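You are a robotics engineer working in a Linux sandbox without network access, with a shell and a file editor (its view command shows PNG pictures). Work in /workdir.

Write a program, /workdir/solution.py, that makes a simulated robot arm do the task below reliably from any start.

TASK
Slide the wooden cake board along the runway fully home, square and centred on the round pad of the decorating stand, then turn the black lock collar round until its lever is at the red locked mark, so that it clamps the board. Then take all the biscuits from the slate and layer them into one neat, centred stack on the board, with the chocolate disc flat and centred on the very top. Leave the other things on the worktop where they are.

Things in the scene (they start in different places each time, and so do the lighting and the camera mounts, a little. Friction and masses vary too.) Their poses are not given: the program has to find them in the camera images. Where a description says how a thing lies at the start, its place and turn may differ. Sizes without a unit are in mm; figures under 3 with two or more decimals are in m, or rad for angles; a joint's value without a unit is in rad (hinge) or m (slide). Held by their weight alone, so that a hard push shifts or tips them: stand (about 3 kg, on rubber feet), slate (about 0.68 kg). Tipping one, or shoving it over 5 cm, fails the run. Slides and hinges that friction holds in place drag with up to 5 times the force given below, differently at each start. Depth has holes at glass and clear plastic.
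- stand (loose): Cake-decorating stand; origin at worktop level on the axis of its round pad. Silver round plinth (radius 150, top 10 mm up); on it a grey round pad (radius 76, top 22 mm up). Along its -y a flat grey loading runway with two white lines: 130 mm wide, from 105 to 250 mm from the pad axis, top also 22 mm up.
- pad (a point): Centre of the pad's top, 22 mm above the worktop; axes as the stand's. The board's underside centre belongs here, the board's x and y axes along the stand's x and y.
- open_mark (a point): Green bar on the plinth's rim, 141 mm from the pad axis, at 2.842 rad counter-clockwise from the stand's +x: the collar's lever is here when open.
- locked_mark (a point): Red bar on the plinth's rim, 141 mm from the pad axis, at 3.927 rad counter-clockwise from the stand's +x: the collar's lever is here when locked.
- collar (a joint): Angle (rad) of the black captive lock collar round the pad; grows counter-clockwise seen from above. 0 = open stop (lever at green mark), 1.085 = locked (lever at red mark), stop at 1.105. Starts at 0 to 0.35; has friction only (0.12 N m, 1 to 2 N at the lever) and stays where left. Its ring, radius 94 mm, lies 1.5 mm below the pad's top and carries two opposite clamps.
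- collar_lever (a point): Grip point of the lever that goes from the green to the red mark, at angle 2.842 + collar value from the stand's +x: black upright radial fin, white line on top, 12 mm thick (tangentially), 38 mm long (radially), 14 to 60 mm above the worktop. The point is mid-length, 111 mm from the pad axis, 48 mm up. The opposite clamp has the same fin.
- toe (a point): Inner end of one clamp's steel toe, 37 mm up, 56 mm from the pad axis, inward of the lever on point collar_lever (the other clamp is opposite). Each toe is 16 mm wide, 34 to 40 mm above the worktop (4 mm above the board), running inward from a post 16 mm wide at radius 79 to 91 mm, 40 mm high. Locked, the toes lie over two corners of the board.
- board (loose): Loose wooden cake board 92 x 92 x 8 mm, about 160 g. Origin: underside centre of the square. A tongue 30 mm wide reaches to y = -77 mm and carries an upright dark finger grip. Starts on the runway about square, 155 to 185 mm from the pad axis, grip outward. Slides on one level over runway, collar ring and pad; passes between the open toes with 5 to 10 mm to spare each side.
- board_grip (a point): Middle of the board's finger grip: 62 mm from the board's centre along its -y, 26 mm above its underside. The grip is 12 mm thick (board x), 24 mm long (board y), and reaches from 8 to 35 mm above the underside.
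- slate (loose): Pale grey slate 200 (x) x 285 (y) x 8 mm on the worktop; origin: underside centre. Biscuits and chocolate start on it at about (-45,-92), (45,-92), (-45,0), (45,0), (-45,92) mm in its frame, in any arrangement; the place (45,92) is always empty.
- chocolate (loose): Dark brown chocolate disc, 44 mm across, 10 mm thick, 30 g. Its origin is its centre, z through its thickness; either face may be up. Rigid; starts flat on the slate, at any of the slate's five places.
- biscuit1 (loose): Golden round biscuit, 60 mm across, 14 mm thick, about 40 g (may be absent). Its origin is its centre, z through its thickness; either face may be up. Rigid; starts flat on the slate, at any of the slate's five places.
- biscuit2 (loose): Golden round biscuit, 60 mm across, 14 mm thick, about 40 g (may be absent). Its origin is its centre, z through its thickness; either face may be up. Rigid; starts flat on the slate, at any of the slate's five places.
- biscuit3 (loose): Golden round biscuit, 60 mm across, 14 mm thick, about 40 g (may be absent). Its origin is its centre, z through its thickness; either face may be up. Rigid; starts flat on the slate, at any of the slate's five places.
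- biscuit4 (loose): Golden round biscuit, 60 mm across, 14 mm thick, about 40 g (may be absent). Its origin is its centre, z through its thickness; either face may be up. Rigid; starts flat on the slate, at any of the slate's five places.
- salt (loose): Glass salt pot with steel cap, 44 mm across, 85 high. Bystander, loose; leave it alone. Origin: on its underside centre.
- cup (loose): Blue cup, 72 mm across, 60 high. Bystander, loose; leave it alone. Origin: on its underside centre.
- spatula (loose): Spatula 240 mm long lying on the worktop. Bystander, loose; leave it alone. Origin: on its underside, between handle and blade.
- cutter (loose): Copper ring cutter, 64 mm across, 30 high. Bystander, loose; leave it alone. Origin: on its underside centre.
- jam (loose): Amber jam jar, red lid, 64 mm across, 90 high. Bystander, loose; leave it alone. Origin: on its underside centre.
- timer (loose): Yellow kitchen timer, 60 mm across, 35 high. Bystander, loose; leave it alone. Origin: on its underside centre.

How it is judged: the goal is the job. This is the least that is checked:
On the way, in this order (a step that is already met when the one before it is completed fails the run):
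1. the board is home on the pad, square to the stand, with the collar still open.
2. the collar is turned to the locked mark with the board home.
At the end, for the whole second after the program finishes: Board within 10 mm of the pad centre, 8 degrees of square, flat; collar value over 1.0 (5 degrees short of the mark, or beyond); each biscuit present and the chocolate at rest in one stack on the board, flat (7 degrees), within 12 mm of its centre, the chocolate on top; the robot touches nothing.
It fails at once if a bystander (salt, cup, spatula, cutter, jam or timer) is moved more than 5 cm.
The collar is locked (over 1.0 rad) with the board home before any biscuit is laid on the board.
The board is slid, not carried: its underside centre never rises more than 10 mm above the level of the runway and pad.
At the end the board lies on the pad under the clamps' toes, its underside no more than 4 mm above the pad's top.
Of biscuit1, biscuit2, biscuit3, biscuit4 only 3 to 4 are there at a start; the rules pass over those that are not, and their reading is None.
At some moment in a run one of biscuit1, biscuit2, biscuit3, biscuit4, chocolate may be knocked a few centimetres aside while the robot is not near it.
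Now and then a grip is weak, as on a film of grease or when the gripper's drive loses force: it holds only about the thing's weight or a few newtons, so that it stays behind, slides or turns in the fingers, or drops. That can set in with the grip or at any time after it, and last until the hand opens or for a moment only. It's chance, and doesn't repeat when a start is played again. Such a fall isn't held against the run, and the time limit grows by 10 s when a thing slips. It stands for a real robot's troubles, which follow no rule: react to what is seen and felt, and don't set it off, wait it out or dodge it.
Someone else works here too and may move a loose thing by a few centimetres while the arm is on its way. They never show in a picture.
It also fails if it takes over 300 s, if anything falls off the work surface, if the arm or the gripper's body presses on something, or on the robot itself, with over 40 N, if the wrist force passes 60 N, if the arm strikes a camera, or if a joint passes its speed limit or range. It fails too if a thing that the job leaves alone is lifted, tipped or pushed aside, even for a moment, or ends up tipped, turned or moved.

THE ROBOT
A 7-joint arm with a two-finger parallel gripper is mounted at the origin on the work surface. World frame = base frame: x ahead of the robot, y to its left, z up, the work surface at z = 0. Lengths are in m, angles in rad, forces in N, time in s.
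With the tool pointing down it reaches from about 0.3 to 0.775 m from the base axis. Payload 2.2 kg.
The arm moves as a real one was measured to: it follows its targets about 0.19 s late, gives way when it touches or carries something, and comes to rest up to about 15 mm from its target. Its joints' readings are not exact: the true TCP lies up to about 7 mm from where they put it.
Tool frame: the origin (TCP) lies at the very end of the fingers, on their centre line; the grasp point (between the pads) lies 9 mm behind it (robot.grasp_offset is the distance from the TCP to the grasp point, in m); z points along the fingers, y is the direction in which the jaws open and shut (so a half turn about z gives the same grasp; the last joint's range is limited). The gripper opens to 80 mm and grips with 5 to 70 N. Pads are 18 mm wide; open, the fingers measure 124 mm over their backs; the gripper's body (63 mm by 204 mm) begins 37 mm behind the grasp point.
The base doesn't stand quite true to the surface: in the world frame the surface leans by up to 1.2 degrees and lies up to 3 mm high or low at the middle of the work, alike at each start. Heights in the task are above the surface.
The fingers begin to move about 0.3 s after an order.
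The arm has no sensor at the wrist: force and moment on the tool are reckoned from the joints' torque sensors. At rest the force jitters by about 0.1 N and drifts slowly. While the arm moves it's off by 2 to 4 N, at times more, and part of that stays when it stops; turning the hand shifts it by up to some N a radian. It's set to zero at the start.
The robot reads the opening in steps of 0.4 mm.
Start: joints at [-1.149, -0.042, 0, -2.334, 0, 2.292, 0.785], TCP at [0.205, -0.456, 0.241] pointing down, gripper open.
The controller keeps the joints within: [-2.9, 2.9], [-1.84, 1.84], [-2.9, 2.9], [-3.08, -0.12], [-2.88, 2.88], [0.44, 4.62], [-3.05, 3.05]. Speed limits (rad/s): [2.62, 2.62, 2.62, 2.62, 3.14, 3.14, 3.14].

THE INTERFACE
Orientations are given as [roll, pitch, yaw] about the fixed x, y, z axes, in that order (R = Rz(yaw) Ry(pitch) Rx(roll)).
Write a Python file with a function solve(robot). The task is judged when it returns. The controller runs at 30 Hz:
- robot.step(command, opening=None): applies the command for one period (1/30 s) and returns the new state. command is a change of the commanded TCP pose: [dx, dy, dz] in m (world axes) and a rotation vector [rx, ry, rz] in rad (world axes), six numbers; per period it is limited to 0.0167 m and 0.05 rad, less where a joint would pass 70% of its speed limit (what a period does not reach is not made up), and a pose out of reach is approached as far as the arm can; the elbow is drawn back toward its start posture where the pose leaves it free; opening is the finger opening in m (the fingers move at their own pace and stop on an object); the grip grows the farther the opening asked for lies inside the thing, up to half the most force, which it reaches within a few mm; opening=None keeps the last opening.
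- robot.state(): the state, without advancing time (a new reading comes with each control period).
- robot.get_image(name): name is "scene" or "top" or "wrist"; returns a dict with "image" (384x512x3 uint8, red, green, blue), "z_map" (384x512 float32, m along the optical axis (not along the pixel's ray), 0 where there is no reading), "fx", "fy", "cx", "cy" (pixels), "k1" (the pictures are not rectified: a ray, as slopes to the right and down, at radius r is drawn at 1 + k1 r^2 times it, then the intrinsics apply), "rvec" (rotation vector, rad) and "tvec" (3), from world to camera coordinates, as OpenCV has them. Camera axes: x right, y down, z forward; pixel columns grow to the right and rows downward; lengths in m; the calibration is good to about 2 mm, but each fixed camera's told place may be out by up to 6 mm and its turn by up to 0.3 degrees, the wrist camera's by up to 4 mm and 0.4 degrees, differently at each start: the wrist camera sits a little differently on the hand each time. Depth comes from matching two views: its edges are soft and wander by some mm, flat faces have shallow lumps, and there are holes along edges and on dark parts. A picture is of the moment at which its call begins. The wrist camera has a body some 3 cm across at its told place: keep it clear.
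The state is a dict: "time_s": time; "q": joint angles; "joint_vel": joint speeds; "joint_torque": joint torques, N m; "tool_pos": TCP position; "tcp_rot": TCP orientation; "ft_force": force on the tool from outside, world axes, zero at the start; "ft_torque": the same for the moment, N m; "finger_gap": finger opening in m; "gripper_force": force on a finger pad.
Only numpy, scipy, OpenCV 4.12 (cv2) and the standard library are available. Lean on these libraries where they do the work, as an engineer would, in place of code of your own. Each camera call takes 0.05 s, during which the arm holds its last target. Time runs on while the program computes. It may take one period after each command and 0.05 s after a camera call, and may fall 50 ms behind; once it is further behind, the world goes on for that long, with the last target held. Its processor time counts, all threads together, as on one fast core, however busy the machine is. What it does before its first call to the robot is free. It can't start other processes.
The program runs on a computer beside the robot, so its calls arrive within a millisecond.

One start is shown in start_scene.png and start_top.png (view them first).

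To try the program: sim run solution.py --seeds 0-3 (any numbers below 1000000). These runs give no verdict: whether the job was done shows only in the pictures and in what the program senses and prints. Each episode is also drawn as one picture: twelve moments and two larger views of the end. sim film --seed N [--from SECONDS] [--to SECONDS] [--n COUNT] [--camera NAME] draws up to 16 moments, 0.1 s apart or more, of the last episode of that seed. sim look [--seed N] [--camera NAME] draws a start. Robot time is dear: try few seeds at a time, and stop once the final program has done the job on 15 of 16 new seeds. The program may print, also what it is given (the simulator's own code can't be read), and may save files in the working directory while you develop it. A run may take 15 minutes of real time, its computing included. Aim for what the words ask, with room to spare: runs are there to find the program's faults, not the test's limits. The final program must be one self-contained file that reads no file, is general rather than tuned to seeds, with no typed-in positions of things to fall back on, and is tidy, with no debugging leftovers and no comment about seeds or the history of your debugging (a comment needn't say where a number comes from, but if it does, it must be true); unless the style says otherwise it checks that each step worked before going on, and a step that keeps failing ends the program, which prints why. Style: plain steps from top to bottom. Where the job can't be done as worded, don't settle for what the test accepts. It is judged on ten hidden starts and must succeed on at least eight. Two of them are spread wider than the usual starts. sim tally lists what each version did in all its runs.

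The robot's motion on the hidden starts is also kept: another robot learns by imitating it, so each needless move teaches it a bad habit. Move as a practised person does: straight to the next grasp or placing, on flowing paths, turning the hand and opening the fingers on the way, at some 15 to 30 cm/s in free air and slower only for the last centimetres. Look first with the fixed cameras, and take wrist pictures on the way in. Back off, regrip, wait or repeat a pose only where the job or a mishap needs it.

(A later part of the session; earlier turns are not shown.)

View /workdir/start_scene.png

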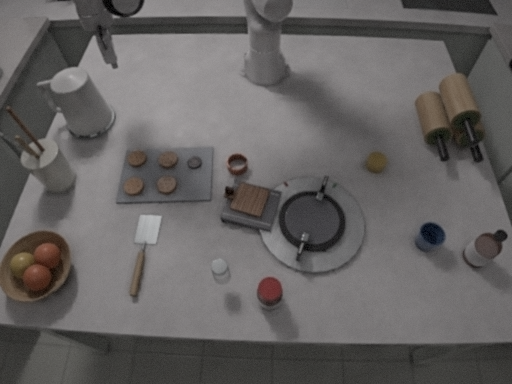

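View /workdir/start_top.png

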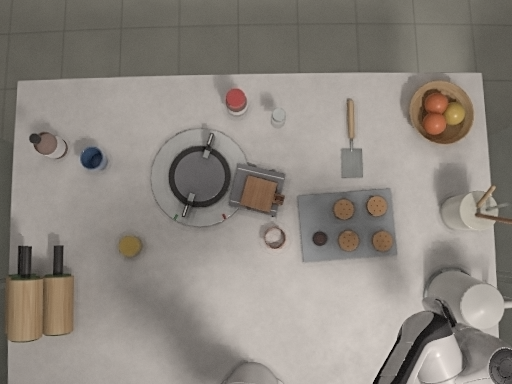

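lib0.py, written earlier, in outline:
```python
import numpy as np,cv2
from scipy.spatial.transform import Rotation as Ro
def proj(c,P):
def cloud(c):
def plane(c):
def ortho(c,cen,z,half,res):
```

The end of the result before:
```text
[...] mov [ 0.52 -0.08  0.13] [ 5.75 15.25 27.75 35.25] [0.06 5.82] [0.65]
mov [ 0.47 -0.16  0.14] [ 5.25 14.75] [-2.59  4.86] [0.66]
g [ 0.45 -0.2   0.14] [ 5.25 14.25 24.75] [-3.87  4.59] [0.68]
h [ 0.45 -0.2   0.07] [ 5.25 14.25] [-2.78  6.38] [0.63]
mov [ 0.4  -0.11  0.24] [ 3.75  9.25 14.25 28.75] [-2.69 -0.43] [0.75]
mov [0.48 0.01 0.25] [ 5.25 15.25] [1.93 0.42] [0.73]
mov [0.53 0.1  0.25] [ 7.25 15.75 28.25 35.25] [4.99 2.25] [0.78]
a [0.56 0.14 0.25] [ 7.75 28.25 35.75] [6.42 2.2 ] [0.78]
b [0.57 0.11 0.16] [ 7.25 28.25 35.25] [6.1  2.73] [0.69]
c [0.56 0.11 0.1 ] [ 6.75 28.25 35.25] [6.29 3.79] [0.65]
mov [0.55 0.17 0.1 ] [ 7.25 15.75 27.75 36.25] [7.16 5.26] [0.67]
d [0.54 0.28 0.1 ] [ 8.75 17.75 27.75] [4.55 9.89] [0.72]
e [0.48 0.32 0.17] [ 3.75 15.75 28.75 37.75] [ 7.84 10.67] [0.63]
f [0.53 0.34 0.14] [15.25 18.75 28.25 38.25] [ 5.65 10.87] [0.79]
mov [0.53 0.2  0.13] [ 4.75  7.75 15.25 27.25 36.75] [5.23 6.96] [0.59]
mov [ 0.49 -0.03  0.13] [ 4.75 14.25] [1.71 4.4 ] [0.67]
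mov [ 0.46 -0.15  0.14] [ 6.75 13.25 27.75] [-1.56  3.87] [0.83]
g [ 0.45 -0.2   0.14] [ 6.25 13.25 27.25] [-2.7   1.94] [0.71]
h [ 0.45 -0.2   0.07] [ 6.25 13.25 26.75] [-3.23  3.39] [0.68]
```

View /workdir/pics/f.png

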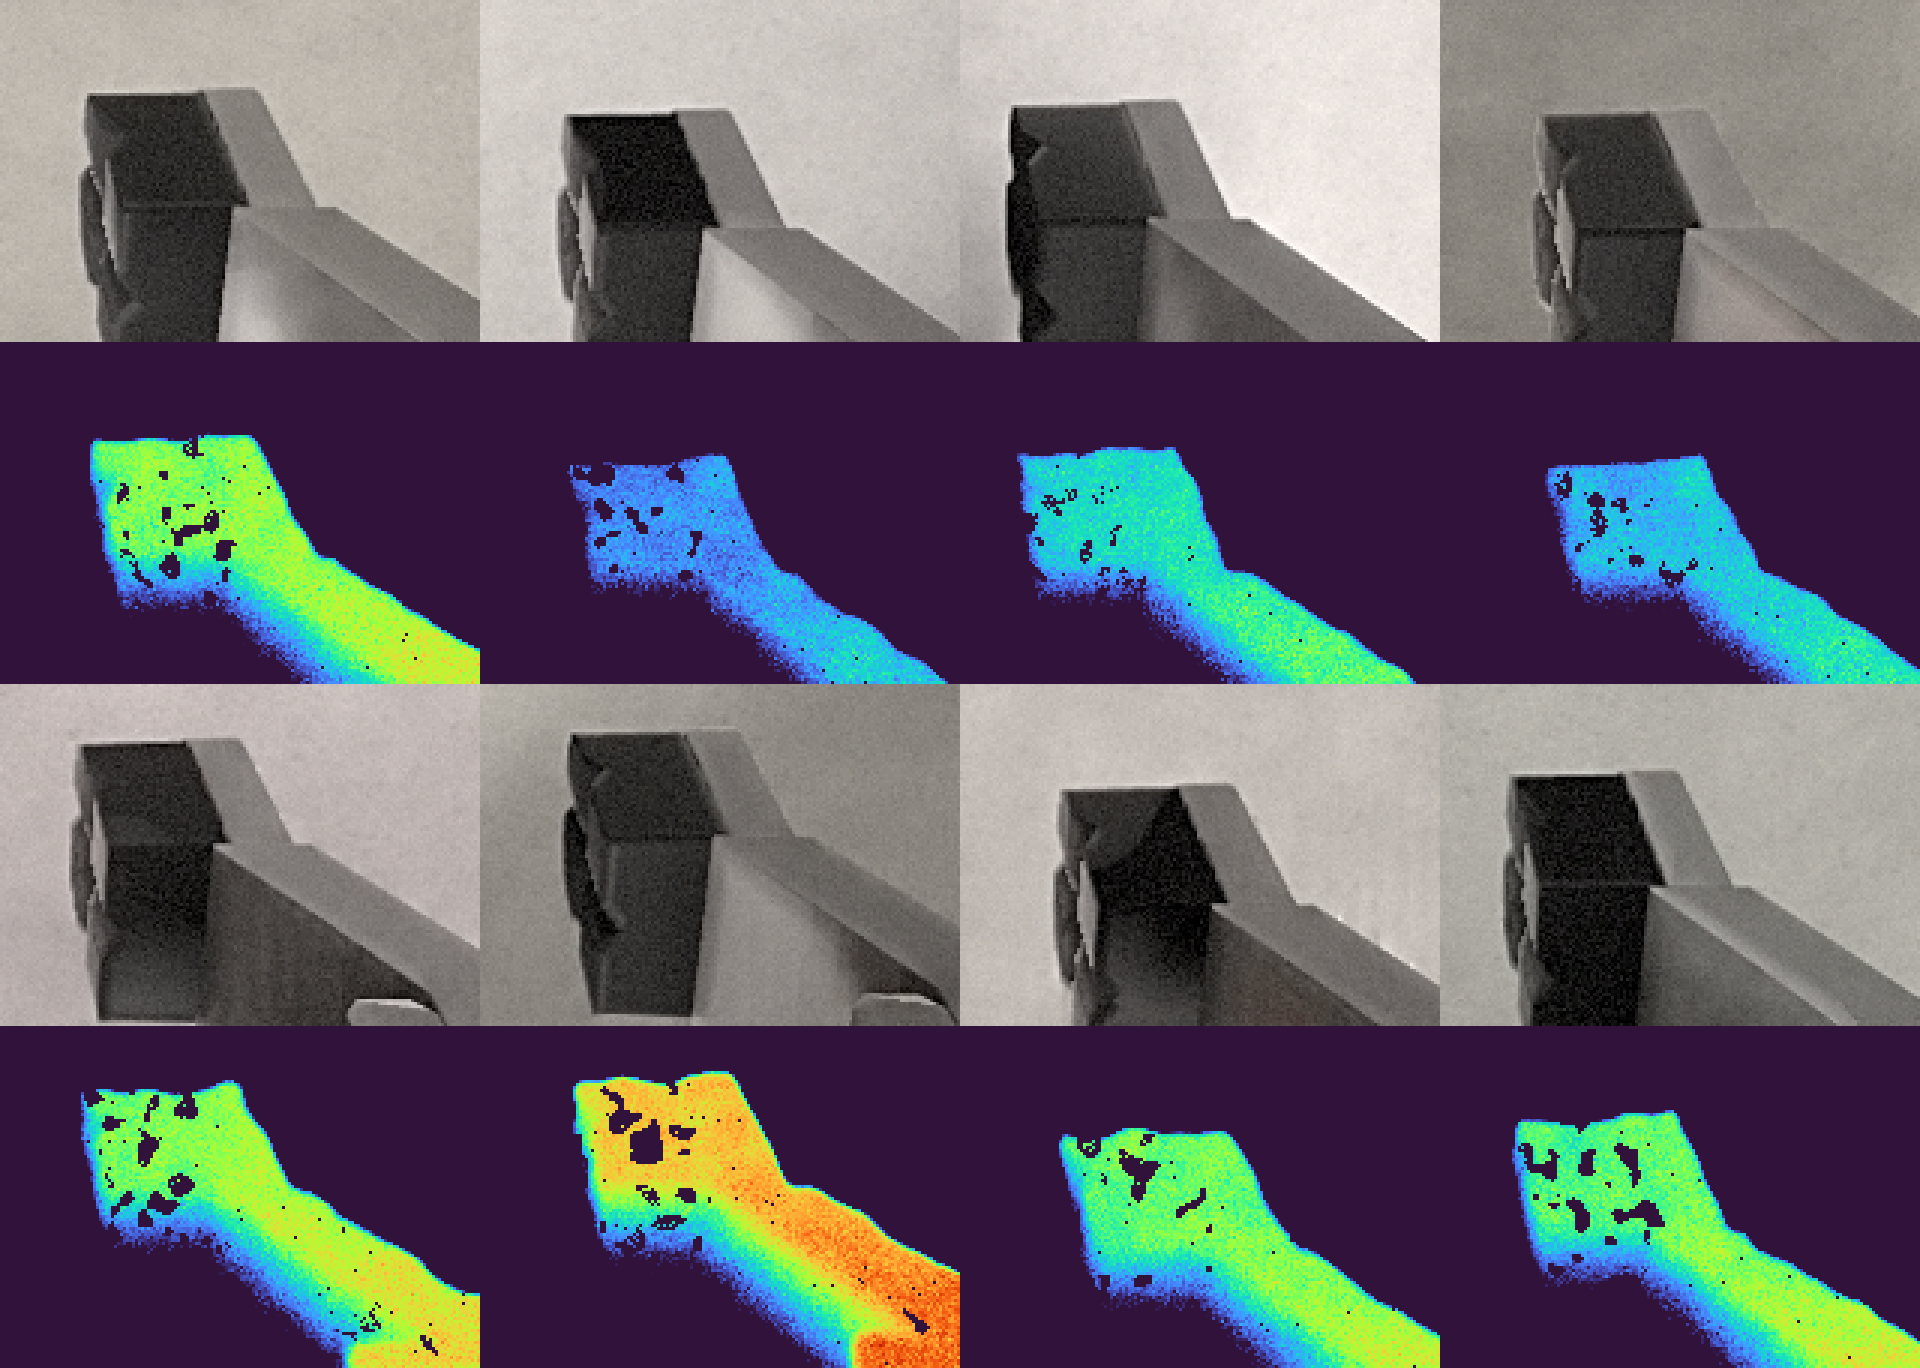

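```bash
cd /workdir; cat > v4.py <<'E'
from lib0 import *
import pickle,glob
np.set_printoptions(precision=2,suppress=True,linewidth=200)
D=[pickle.load(open(f,'rb')) for f in sorted(glob.glob('data/start_*'))]
log,pics,top=pickle.load(open(sorted(glob.glob('data/dyn_*'))[0],'rb'))
o=[]
def feats(c):
    P=cloud(c);t=abs(P[...,2]-.003)<.008;im=c['image'].astype('f4')+3;w=np.median(im[t],0);L=np.log(im/w)
    warm=L[...,0]-L[...,2];red=L[...,0]-L[...,1]
    cm=lambda a,lo,hi:cv2.applyColorMap(np.clip((a-lo)/(hi-lo)*255,0,255).astype('u1'),cv2.COLORMAP_TURBO)
    r=cm(red/np.maximum(warm,.01),0.2,1.0);r[warm<.15]=0
    return np.hstack([c['image'][...,::-1],cm(warm,0,1.2),r,cm(L.mean(-1),-2,.3)])
for d in D[:8:2]:o.append(feats(d['top'])[70:300])
o.append(feats(pics[1][2]));o.append(feats(pics[15][2]))
cv2.imwrite('pics/c.png',np.vstack(o))
a=[]
for i,cen,z in((5,(.585,.03),.0285),(9,(.64,.2),.031),(9,(.64,.2),.069),(8,(.62,.17),.018)):
    a.append(ortho(pics[i][2],cen,z,.15,.0005)[::-1,::-1,::-1])
cv2.imwrite('pics/o.png',np.vstack([np.hstack(a[:2]),np.hstack(a[2:])]))
E
python3 v4.py
```

View /workdir/pics/c.png

View /workdir/pics/o.png

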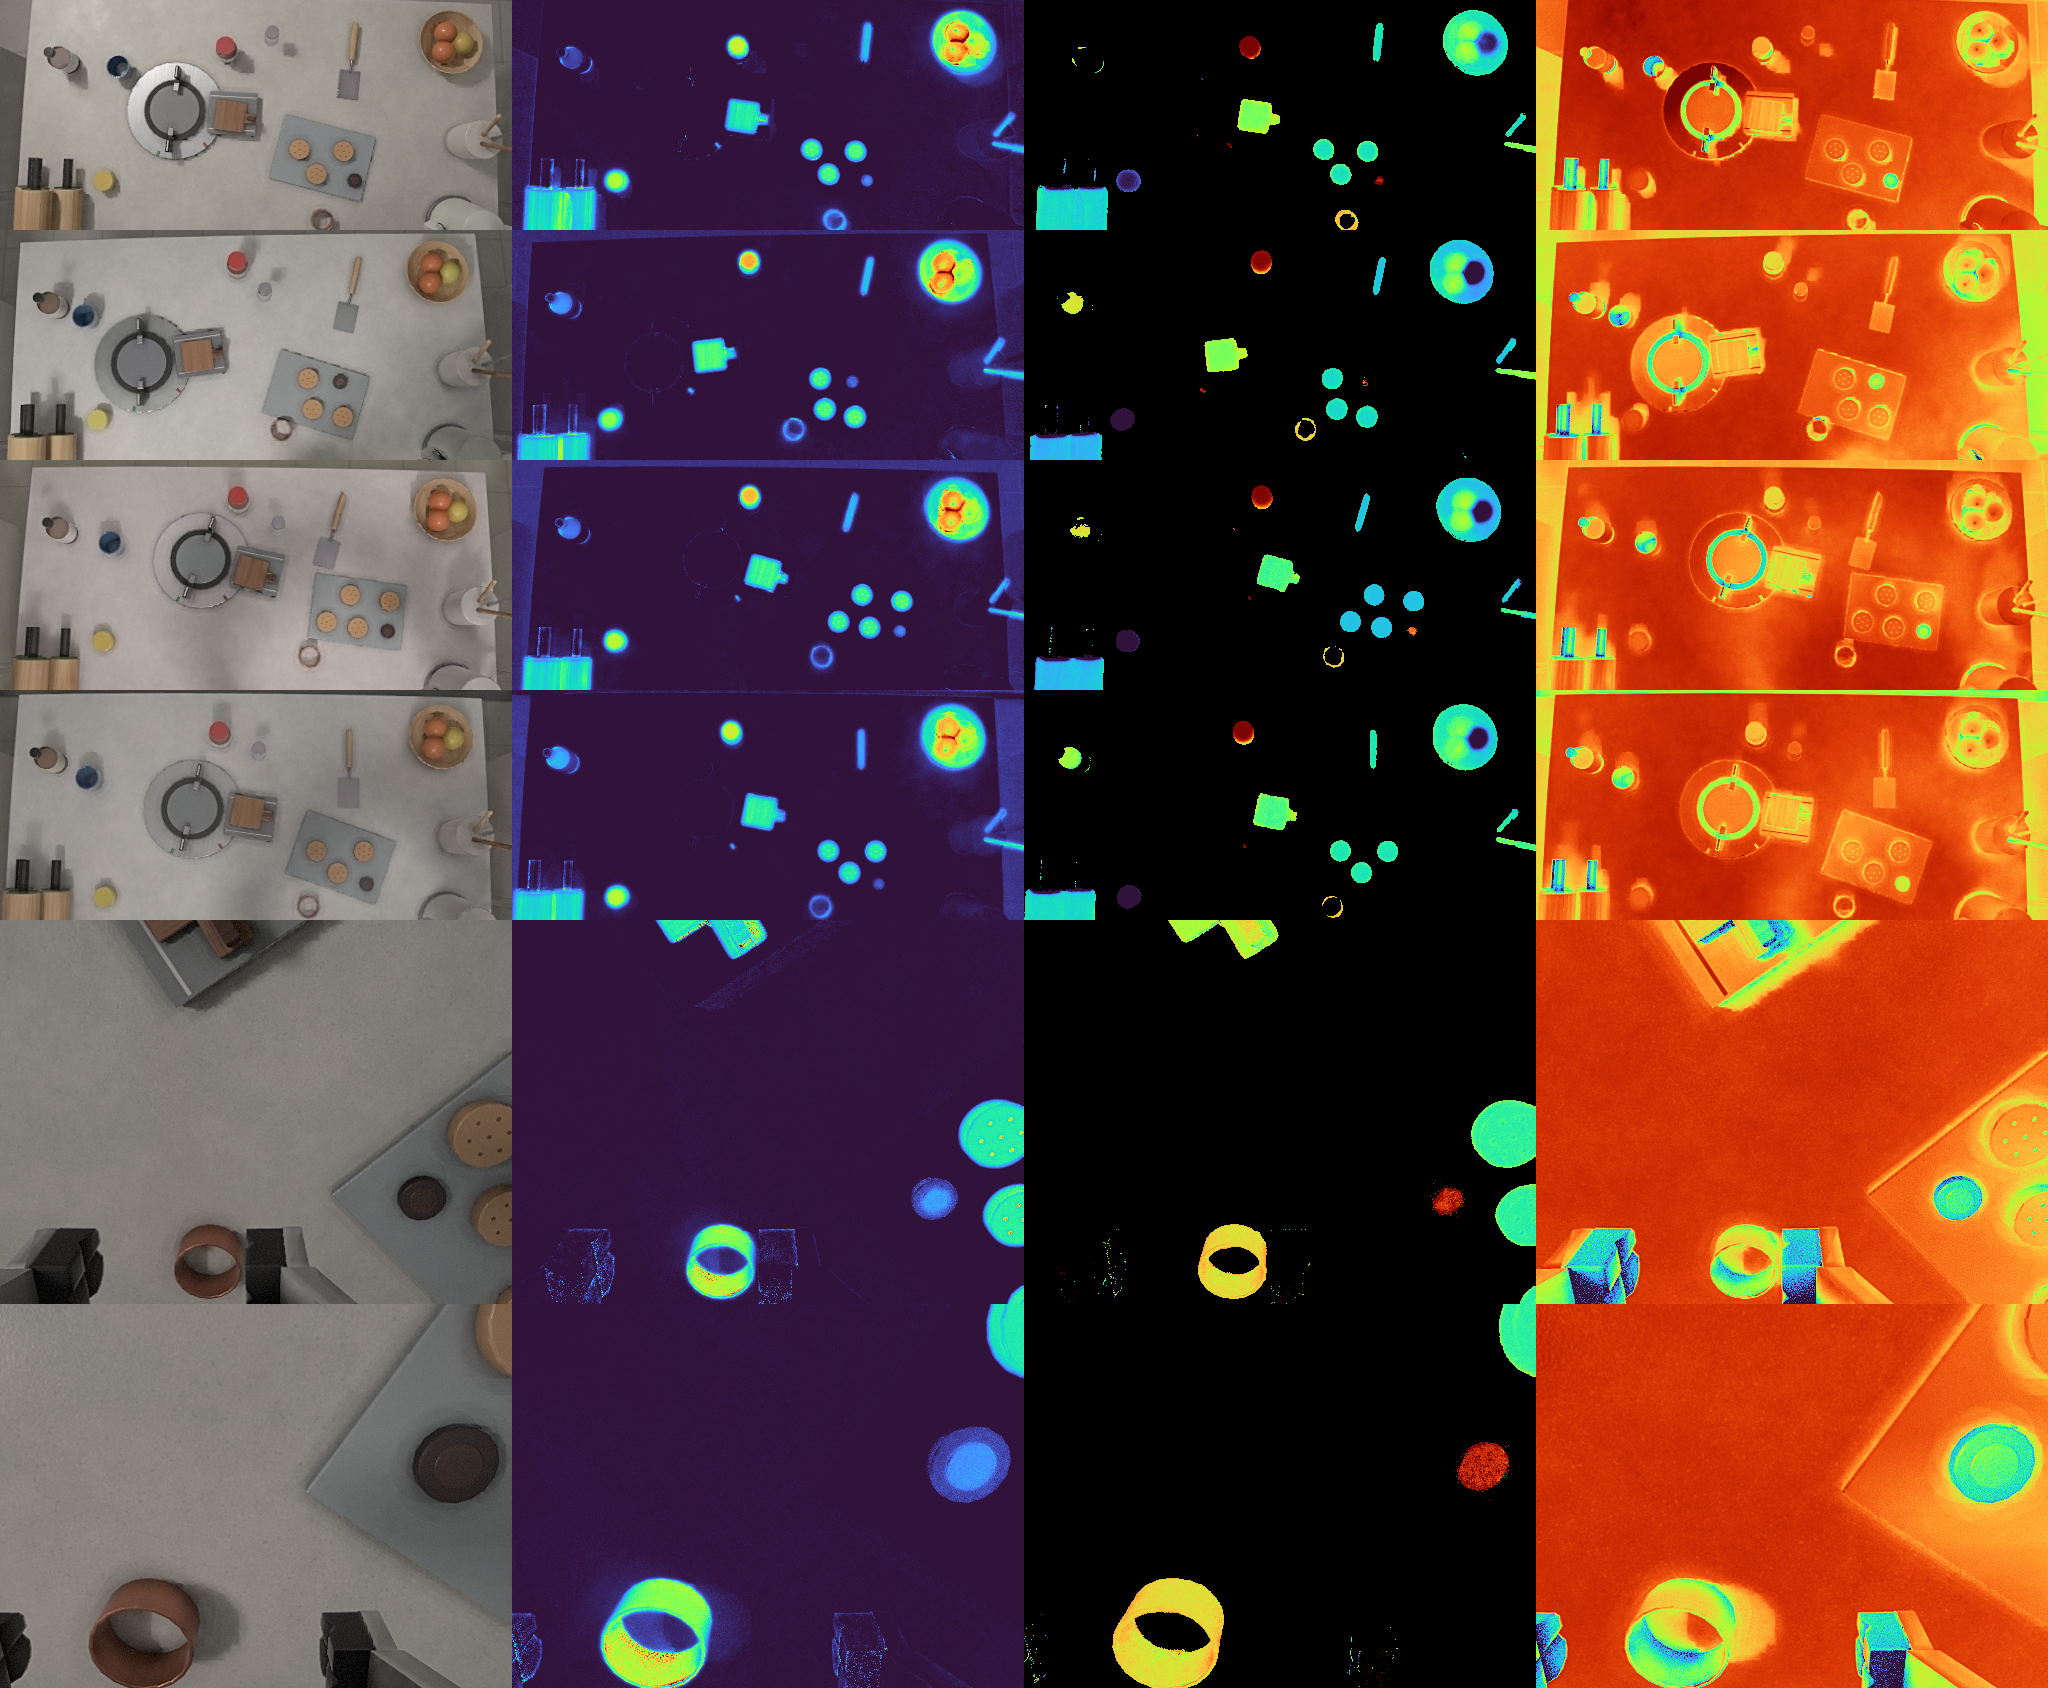

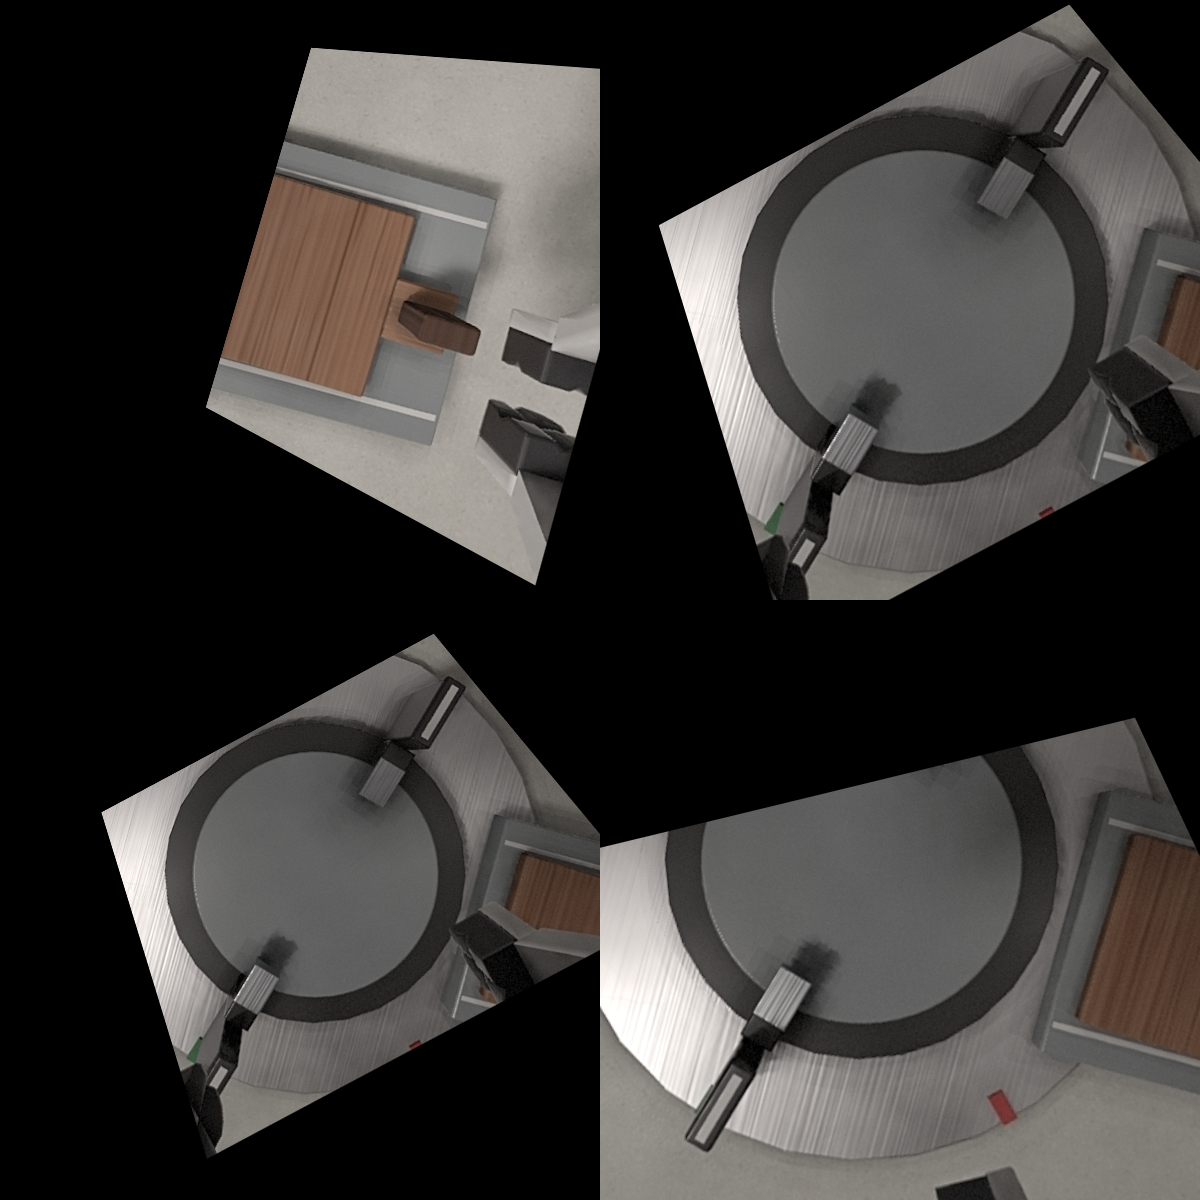

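```bash
cd /workdir; cat > solution.py <<'E'
"""Slide the cake board home, lock the collar, stack the biscuits, top them with the chocolate.

Positions are in the robot's base frame, with z counted from the (leaning) worktop.
A thing's pose is [x, y, z, yaw]; the hand's pose is [x, y, z, yaw, tilt about x, tilt about y].
The fixed cameras find things; the wrist camera corrects each goal on the way in.
"""
from collections import deque, namedtuple
from functools import cached_property, lru_cache

import cv2
import numpy as np
from numpy.lib.stride_tricks import sliding_window_view
from scipy import ndimage
from scipy.spatial.transform import Rotation

cv2.setNumThreads(1)
norm = np.linalg.norm
UP = np.array([0.0, 0.0, 1.0])

# The things (m, rad)
PAD_TOP, FIN_TOP, BOARD_THICKNESS = 0.022, 0.060, 0.008
LEVER_RADIUS, OPEN_MARK, LOCKED = 0.111, 2.842, 1.085
GRIP_OFFSET, FIN_THICKNESS = 0.062, 0.012
Kind = namedtuple("Kind", "name radius thickness")
BISCUIT, CHOCOLATE = Kind("biscuit", 0.030, 0.014), Kind("chocolate", 0.022, 0.010)
Disc = namedtuple("Disc", "kind centre normal")  # centre and normal of the upper face

# The motion
PERIOD, LAG = 1 / 30, 0.19
SPEED, ACCELERATION, TURN_RATE = 0.28, 0.7, 1.15
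CRUISE_HEIGHT = 0.135  # fingertips well above the tallest bystander
STRAIGHT = 0.025  # a travel leaves and arrives along the fingers for this long
WIDE_OPEN, FIN_OPEN = 0.080, 0.040
TIP_GAP = 0.0025  # fingertips above the face that a gripped disc lies on
TRIES = 5


class Mishap(Exception):
    """A step went wrong and may be tried again."""


class GiveUp(Exception):
    """The job cannot go on."""


# ---------------------------------------------------------------- geometry

def wrap(angle):
    return (angle + np.pi) % (2 * np.pi) - np.pi


def turned(vectors, yaw):
    c, s = np.cos(yaw), np.sin(yaw)
    return np.asarray(vectors) @ np.array([[c, s, 0], [-s, c, 0], [0, 0, 1]])


def radial(angles):
    return np.stack([np.cos(angles), np.sin(angles), np.zeros_like(angles)], -1)


def compose(frame, local):
    """The pose that is `local` as seen from `frame`."""
    return np.r_[frame[:3] + turned(local[:3], frame[3]), frame[3] + local[3]]


def relative(frame, pose):
    """`pose` as seen from `frame`."""
    return np.r_[turned(pose[:3] - frame[:3], -frame[3]), pose[3] - frame[3]]


def upright(pose):
    return np.r_[pose[:4], 0.0, 0.0]


def attitude(hand):
    return Rotation.from_rotvec([hand[4], hand[5], 0]) * Rotation.from_euler("xz", [np.pi, hand[3]])


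def tilt_to(normal):
    """The tilt about x and y that takes the vertical to `normal`."""
    return np.array([-normal[1], normal[0]]) / np.sinc(np.arccos(min(normal[2], 1.0)) / np.pi)


def apart(a, b):
    return norm(a[:2] - b[:2])


def ease(u):
    u = np.clip(u, 0, 1)
    return u * u * (3 - 2 * u)


def robust_solve(rows, values, scale, damping=0.0):
    """Linear least squares that discounts outliers; gives the solution and the inlier mask."""
    weights = np.ones(len(values))
    for width in scale * np.array([4, 2, 1, 1, 1]):
        weighted = rows.T * weights
        solution = np.linalg.solve(weighted @ rows + (damping + 1e-12) * np.eye(rows.shape[1]), weighted @ values)
        misfit = np.abs(rows @ solution - values)
        weights = 1 / (1 + (misfit / width) ** 2) ** 2
    return solution, misfit < 1.5 * scale


# ---------------------------------------------------------------- pictures

@lru_cache
def pixel_rays(shape, fx, fy, cx, cy, k1):
    pixels = np.mgrid[:shape[0], :shape[1]][::-1].reshape(2, -1).T.astype(np.float32)
    camera = np.array([[fx, 0, cx], [0, fy, cy], [0, 0, 1]])
    slopes = cv2.undistortPoints(pixels[:, None], camera, np.array([k1, 0, 0, 0]))
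    return np.dstack([slopes.reshape(*shape, 2), np.ones(shape, np.float32)])


class View:
    """One picture as layers (points, brightness, colour) that can be read at places in space."""

    LOG = np.log(np.arange(256, dtype=np.float32) + 4)

    def __init__(self, shot, worktop, shift=0.0):
        """`worktop` is the plane z = a x + b y + c; `shift` corrects the camera's told place."""
        self.shot = shot
        turn = Rotation.from_rotvec(shot["rvec"]).as_matrix()
        self.eye = shift - turn.T @ shot["tvec"]
        self.eye[2] -= worktop @ [*self.eye[:2], 1]
        self.axes = turn @ np.array([[1, 0, 0], [0, 1, 0], [*worktop[:2], 1]])
        self.depth = np.where(shot["z_map"] > 0, shot["z_map"], np.float32("nan"))
        rays = pixel_rays(self.depth.shape, *(shot[key] for key in ("fx", "fy", "cx", "cy", "k1")))
        self.points = cv2.transform(rays * self.depth[..., None], np.c_[np.linalg.inv(self.axes), self.eye])
        self.height = self.points[..., 2].copy()
        red, green, blue = cv2.split(cv2.LUT(cv2.GaussianBlur(shot["image"], (3, 3), 0.6), self.LOG))
        self.light = green - np.median(green[::8, ::8])
        self.warm, self.red = self.untinted(red - blue), self.untinted(red - green)

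    @staticmethod
    def untinted(colour):
        few = colour[::8, ::8]
        return colour - np.median(few[few < np.percentile(few, 10) + 0.2])

    @cached_property
    def skyline(self):
        """Height of the tallest thing in or next to each pixel."""
        return cv2.dilate(np.fmax(self.height, -1), np.ones((9, 9), np.uint8))

    @cached_property
    def faces(self):
        """Quarter-size points and metres per pixel, and a mask of faces that look roughly upward."""
        points = self.points[2::4, 2::4].copy()
        holes = np.isnan(points[..., 2])
        nearest = ndimage.distance_transform_edt(holes, return_distances=False, return_indices=True)
        points, pitch = points[tuple(nearest)], self.depth[2::4, 2::4][tuple(nearest)] * 4 / self.shot["fx"]
        return points, pitch, np.hypot(*np.gradient(points[..., 2])) < pitch

    def read(self, layer, places, interpolation=cv2.INTER_LINEAR):
        """The layer's values where `places` (rows x columns x 3) are drawn; NaN off the picture."""
        shot = self.shot
        seen = cv2.transform((places - self.eye).astype(np.float32), self.axes)
        x, y = seen[..., 0] / seen[..., 2], seen[..., 1] / seen[..., 2]
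        square = x * x + y * y
        bend = np.where(square < 1, 1 + shot["k1"] * square, 9)
        column, row = np.float32(x * bend * shot["fx"] + shot["cx"]), np.float32(y * bend * shot["fy"] + shot["cy"])
        return cv2.remap(layer, column, row, interpolation, borderValue=(np.nan,) * 4)

    def read_unhidden(self, layer, places):
        """As read(), but NaN where something taller stands in the line of sight."""
        hidden = self.read(self.skyline, places, cv2.INTER_NEAREST) > places[..., 2] + 0.016
        return np.where(hidden, np.nan, self.read(layer, places))


def fit_worktop(view):
    points = view.points[::4, ::4].reshape(-1, 3)
    points = points[(np.abs(points[:, 2]) < 0.03) & (points[:, 0] > 0) & (norm(points[:, :2], axis=1) < 0.9)]
    return robust_solve(np.c_[points[:, :2], np.ones(len(points))], points[:, 2], 0.004)[0]


def wrist_mount_error(view, hand, gap):
    """How far off (tool frame) the wrist camera draws the corner of the right finger's black pad."""
    axes = attitude(hand).as_matrix()
    corner = np.array([0.0087, gap / 2, 0.0])
    local = (view.points.reshape(-1, 3) - hand[:3]) @ axes - corner
    side = local[(np.abs(local - [0, 0.008, -0.008]) < [0.007, 0.003, 0.003]).all(1), 0]
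    if len(side) < 30:
        return np.zeros(3)
    x, steps = np.median(side), np.arange(-0.006, 0.006, 0.0001)

    def step_in_light(ys, zs, axis, sign):
        places = np.stack(np.meshgrid([x], ys, zs, indexing="ij"), -1)[0] + corner
        profile = view.read(view.light, places @ axes.T + hand[:3]).mean(axis)
        return steps[np.argmax(sign * ndimage.gaussian_filter1d(profile, 3, order=1))]

    z = step_in_light(np.linspace(0.004, 0.006, 9), steps, 0, 1)
    y = step_in_light(steps, z - np.linspace(0.001, 0.003, 9), 1, -1)
    return np.array([x, y, z])


# ---------------------------------------------------------------- stand, board and lever

# Along each normal the layer falls by about `contrast`; `wall` is the height of the side below the edge.
Edges = namedtuple("Edges", "layer contrast wall points normals")
Model = namedtuple("Model", "edges faces")


def line(start, end, normal, z, count):
    return np.linspace([*start, z], [*end, z], count), np.tile([*normal, 0.0], (count, 1))


def circle(radius, sense, z, count):
    outward = radial(np.linspace(0, 2 * np.pi, count, endpoint=False))
    return outward * radius + UP * z, outward * sense


def edges(layer, contrast, wall, *parts):
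    return Edges(layer, contrast, wall, *map(np.vstack, zip(*parts)))


RING = [circle(0.076, 1, PAD_TOP, 72), circle(0.094, -1, PAD_TOP - 0.002, 36)]
WHITE_LINES = [line((x + 0.0015 * side, -0.112), (x + 0.0015 * side, -0.244), (side, 0), PAD_TOP, 16)
               for x in (-0.05, 0.05) for side in (-1, 1)]
RUNWAY_ENDS = [line((-0.06, y), (0.06, y), (0, side), PAD_TOP - 0.004, 14) for y, side in ((-0.105, 1), (-0.25, -1))]
COLLAR_RING = Model([edges("light", 0.5, 0, *RING)], circle(0.068, 1, PAD_TOP, 36)[0])
STAND = Model([edges("light", 0.5, 0, *RING, *WHITE_LINES), edges("height", 0.006, 0, *RUNWAY_ENDS)],
              np.vstack([COLLAR_RING.faces,
                         *(line((x, -0.115), (x, -0.24), (0, 0), PAD_TOP, 12)[0] for x in (-0.057, 0.057))]))
BOARD = Model([edges("warm", 0.5, BOARD_THICKNESS,
                     line((-0.042, 0.046), (0.042, 0.046), (0, 1), BOARD_THICKNESS, 22),
                     *(line((0.046 * s, -0.042), (0.046 * s, 0.042), (s, 0), BOARD_THICKNESS, 22) for s in (-1, 1)),
                     *(line((0.019 * s, -0.046), (0.043 * s, -0.046), (0, -1), BOARD_THICKNESS, 8) for s in (-1, 1)))],
              circle(0.039, 1, BOARD_THICKNESS, 36)[0])


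def search(view, model, guess, reach, turns, step=0.002):
    """Try every shift up to `reach` and every turn; give the pose whose edges match best."""
    count = round(reach / step)
    shifts = np.arange(-count, count + 1) * step
    score = np.zeros((len(turns), len(shifts), len(shifts)), np.float32)
    for group in model.edges:
        cells = np.array([turned(group.points, guess[3] + turn)[:, :2] for turn in turns]) / step
        cells = np.round(cells).astype(int)
        low, high = cells.min((0, 1)), cells.max((0, 1))
        xs, ys = (np.arange(low[k] - count, high[k] + count + 1) * step for k in (0, 1))
        grid = np.stack(np.meshgrid(xs, ys, group.points[0, 2], indexing="ij"), -1)[:, :, 0] + guess[:3]
        slope = np.nan_to_num(np.gradient(view.read_unhidden(getattr(view, group.layer), grid)))
        slope /= np.hypot(*slope) + 0.15 * group.contrast
        windows = sliding_window_view(slope, score.shape[1:], (1, 2))
        for k, turn in enumerate(turns):
            normals = np.float32(turned(group.normals, guess[3] + turn)[:, :2].T)
            score[k] -= np.tensordot(normals, windows[:, *(cells[k] - low).T], 2)
    score -= 2 / reach * np.hypot(*np.meshgrid(shifts, shifts)) + 4 * np.abs(turns)[:, None, None]
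    k, i, j = np.unravel_index(score.argmax(), score.shape)
    return guess + [shifts[i], shifts[j], 0, turns[k]]


def refine(view, model, pose):
    """Fit the model's height and edges from nearby; None unless enough of it is seen to agree."""
    pose = pose.copy()
    lever_arm = 0.1  # makes turns comparable with shifts
    for span in (0.008, 0.005):
        faces = pose[:3] + turned(model.faces, pose[3])
        rise = view.read(view.height, faces[None], cv2.INTER_NEAREST)[0] - faces[:, 2]
        rise = rise[np.abs(rise) < 0.015]
        if len(rise) < 5:
            return None
        pose[2] += np.median(rise)
        offsets = np.arange(-span, span + 1e-6, 0.0005)
        rows, gaps, in_sight = [], [], 0
        for group in model.edges:
            arms, normals = turned(group.points, pose[3]), turned(group.normals, pose[3])
            places = pose[:3] + arms
            places[((view.eye - places) * normals).sum(1) > 0, 2] -= group.wall
            profiles = view.read_unhidden(getattr(view, group.layer), places[:, None] + offsets[:, None] * normals[:, None])
            whole = np.isfinite(profiles).all(1)
            fall = -ndimage.gaussian_filter1d(profiles[whole], 2, order=1, mode="nearest")
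            sharp = fall.max(1) > 0.03 * group.contrast
            rows.append(np.c_[normals[:, :2], np.cross(arms, normals)[:, 2] / lever_arm][whole][sharp])
            gaps.append(offsets[fall.argmax(1)][sharp])
            in_sight += whole.sum()
        rows = np.vstack(rows)
        move, agree = robust_solve(rows, np.concatenate(gaps), 0.0012, damping=0.3)
        pose += [move[0], move[1], 0, move[2] / lever_arm]
    held = rows[agree, :2]
    return pose if len(held) >= max(16, 0.55 * in_sight) and np.linalg.eigvalsh(held.T @ held)[0] > 3 else None


def locate(view, model, guess):
    """The model's pose, if it is in sight within a few centimetres of `guess`."""
    return refine(view, model, search(view, model, guess, 0.056, np.arange(-7, 8) * 0.045))


def find_stand(view):
    """Search all that the arm can reach for the black ring, then all round it for the runway."""
    ring = search(view, COLLAR_RING, np.array([0.4, 0, 0, 0]), 0.6, np.zeros(1), step=0.004)
    return refine(view, STAND, search(view, STAND, ring, 0.008, np.arange(-np.pi, np.pi, 0.015)))


def collar_angle(view, stand):
    """The collar's value, from the white line on top of whichever black fins are in sight."""
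    values = np.arange(-0.15, 1.25, 0.003)
    outward = radial(stand[3] + OPEN_MARK + values)[:, None]
    radii = np.linspace(0.099, 0.123, 7)
    middle = stand[:3] + UP * FIN_TOP + outward * np.r_[radii, -radii][:, None]
    beside = 0.004 * np.cross(UP, outward)
    left, centre, right = (view.read(view.light, middle + k * beside) for k in (-1, 0, 1))
    on_fin = np.abs(view.read(view.height, middle, cv2.INTER_NEAREST) - middle[..., 2]) < 0.028
    ridge = np.nan_to_num(centre - np.maximum(left, right)) * on_fin
    score = ndimage.gaussian_filter1d(np.maximum(ridge, 0).sum(1), 3)
    return values[score.argmax()] if score.max() > 1.0 else None


# ---------------------------------------------------------------- biscuits and chocolate

def coloured_as(view, kind):
    if kind is BISCUIT:
        return view.warm > 0.28
    return (view.light < -0.35) & (cv2.blur(view.red, (3, 3)) > 0.045) & (view.warm < 0.33)


def peaks(room, least, spacing):
    """Pixels where `room` peaks above `least`, the highest first."""
    found = np.argwhere((room > least) & (room == ndimage.maximum_filter(room, spacing)))
    return sorted(map(tuple, found), key=lambda pixel: -room[pixel])


def add_new(discs, others):
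    """Append those of `others` that are not in `discs` already."""
    for disc in others:
        if all(disc.kind is not known.kind or norm(disc.centre - known.centre) > disc.kind.radius for known in discs):
            discs.append(disc)
    return discs


def discs_from_afar(view, board):
    """Discs that a fixed camera shows, by colour, size and height, but for those on the board."""
    discs = []
    pitch = view.depth / view.shot["fx"]
    outline = board[:3] + turned([[-0.05, -0.08, 0.008], [0.05, 0.05, 0.008]], 0) * 0
    local = np.abs(cv2.transform(view.points - np.float32(board[:3]), turned(np.eye(3), board[3])))
    off_board = ~((local[..., 0] < 0.050) & (local[..., 1] < 0.050))
    for kind in (BISCUIT, CHOCOLATE):
        mask = cv2.morphologyEx(np.uint8(coloured_as(view, kind) & off_board), cv2.MORPH_CLOSE, np.ones((3, 3)))
        _, labels, stats, _ = cv2.connectedComponentsWithStats(mask)
        room = np.nan_to_num(cv2.distanceTransform(mask, cv2.DIST_L2, cv2.DIST_MASK_PRECISE) * pitch)
        for row, column in peaks(room, 0.6 * kind.radius, 9):
            patch = np.s_[max(row - 3, 0):row + 4, max(column - 3, 0):column + 4]
            centre = np.nanmedian(view.points[patch], (0, 1)).astype(float)
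            area = stats[labels[row, column], cv2.CC_STAT_AREA] * pitch[row, column] ** 2
            hue_fits = kind is CHOCOLATE or 0.33 < view.red[patch].mean() / view.warm[patch].mean() < 0.66
            if (hue_fits and room[row, column] < 1.3 * kind.radius and area < 15 * kind.radius ** 2
                    and 0 < centre[2] < 0.06 and 0.25 < norm(centre[:2]) < 0.85):
                add_new(discs, [Disc(kind, centre, UP)])
    return discs


def fit_disc(view, kind, centre, normal=UP):
    """Fit a disc's face and rim in wrist depth, starting from a point on its face."""
    spokes = radial(np.linspace(0, 2 * np.pi, 48, endpoint=False))
    radii = np.arange(0.002, kind.radius + 0.016, 0.0005)
    order = np.arange(len(radii))
    for inner in (0.35, 0.6, 0.7):
        outward = Rotation.from_rotvec([*tilt_to(normal), 0]).apply(spokes)
        places = centre + outward[:, None] * radii[:, None]
        seen = view.read(view.points, places, cv2.INTER_NEAREST) - centre
        face = seen[:, radii < inner * kind.radius].reshape(-1, 3)
        face = face[norm(face, axis=1) < kind.radius]
        if len(face) < 100:
            return None
        plane, flat = robust_solve(np.c_[face[:, :2], np.ones(len(face))], face[:, 2], 0.001)
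        normal = np.r_[-plane[:2], 1] / norm(np.r_[plane[:2], 1])
        above = (seen - UP * plane[2]) @ normal
        first_below = (above < -0.0035).argmax(1)
        last_on = np.where((above >= -0.0035) & (order < first_below[:, None]), order, 0).max(1)
        covered = ((above > 0.004) & (order < first_below[:, None])).any(1)
        usable = (last_on > 0) & (first_below - last_on < 10) & ~covered
        if usable.sum() < 16:
            return None
        rim = (np.minimum((seen * outward[:, None]).sum(2)[np.arange(len(spokes)), last_on],
                          (radii[last_on] + radii[first_below]) / 2))[usable]
        move, agree = robust_solve(spokes[usable, :2], rim - kind.radius, 0.0015, damping=0.1)
        centre = centre + [*move, plane @ [*move, 1]]
    round_enough = agree.sum() >= max(16, 0.7 * len(agree))
    return Disc(kind, centre, normal) if round_enough and flat.mean() > 0.7 else None


def discs_close_up(view, around, reach):
    """Discs that the wrist camera shows within `reach` of a place, the nearest first."""
    points, pitch, upward = view.faces
    discs = []
    for kind in (BISCUIT, CHOCOLATE):
        colour = cv2.resize(np.float32(coloured_as(view, kind)), upward.shape[::-1], interpolation=cv2.INTER_AREA)
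        room = ndimage.distance_transform_edt(np.pad(upward & (colour > 0.4), 1))[1:-1, 1:-1] * pitch
        seeds = [Disc(kind, points[pixel].astype(float), UP) for pixel in peaks(room, 0.36 * kind.radius, 9)]
        for seed in add_new([], [seed for seed in seeds if apart(seed.centre, around) < reach + 0.015])[:5]:
            disc = fit_disc(view, kind, seed.centre)
            if disc and apart(disc.centre, around) < reach:
                add_new(discs, [disc])
    return sorted(discs, key=lambda disc: apart(disc.centre, around))
E
cat > t1.py <<'E'
from solution import *
import pickle,glob,time
np.set_printoptions(precision=4,suppress=True,linewidth=200)
D=[pickle.load(open(f,'rb')) for f in sorted(glob.glob('data/start_*'))]
def hand(s,w):
    p=s['tool_pos'].copy();p[2]-=w@[*p[:2],1];R=Rotation.from_euler('xyz',s['tcp_rot']).as_matrix()
    return np.r_[p,s['tcp_rot'][2],tilt_to(-R[:,2])]
for d in D:
    t=time.process_time()
    w=fit_worktop(View(d['top'],np.zeros(3)));v=View(d['top'],w);s=find_stand(v);b=locate(v,BOARD,compose(s,np.array([0,-.17,.022,0])))
    print(s,relative(s,b),collar_angle(v,s),round(time.process_time()-t,3))
    for n in('top','scene'):
        t=time.process_time();ds=discs_from_afar(View(d[n],w),b);print('   ',[(x.kind.name[0],*(x.centre*1e3).round().astype(int).tolist()) for x in ds],round(time.process_time()-t,3))
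    print('   mount',wrist_mount_error(View(d['wrist'],np.zeros(3)),hand(d['state'],np.zeros(3)),d['state']['finger_gap'])*1e3)
for f in sorted(glob.glob('data/dyn_*')):
  log,pics,top=pickle.load(open(f,'rb'))
  w=fit_worktop(View(top,np.zeros(3)));v=View(top,w);s=find_stand(v);b=locate(v,BOARD,compose(s,np.array([0,-.17,.022,0])));print(s,b,collar_angle(v,s))
  for t,st,c,_ in pics:
    if t in('top','scene'):continue
    t0=time.process_time();v=View(c,w);t1=time.process_time();s2=locate(v,STAND,s);t2=time.process_time();b2=locate(v,BOARD,b);t3=time.process_time()
    ds=discs_close_up(v,st['tool_pos'],.3);t4=time.process_time()
    print(t,s2,b2,s2 is not None and collar_angle(v,s2),[(x.kind.name[0],*(x.centre*1e3).round(1).tolist()) for x in ds],(np.diff([t0,t1,t2,t3,t4])*1e3).round())
E
OPENBLAS_NUM_THREADS=1 python3 t1.py
```

```text
Traceback (most recent call last):
  File "/workdir/t1.py", line 11, in <module>
    print(s,relative(s,b),collar_angle(v,s),round(time.process_time()-t,3))
            ~~~~~~~~^^^^^
  File "/workdir/solution.py", line 68, in relative
    return np.r_[turned(pose[:3] - frame[:3], -frame[3]), pose[3] - frame[3]]
                        ~~~~^^^^
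TypeError: 'NoneType' object is not subscriptable
```

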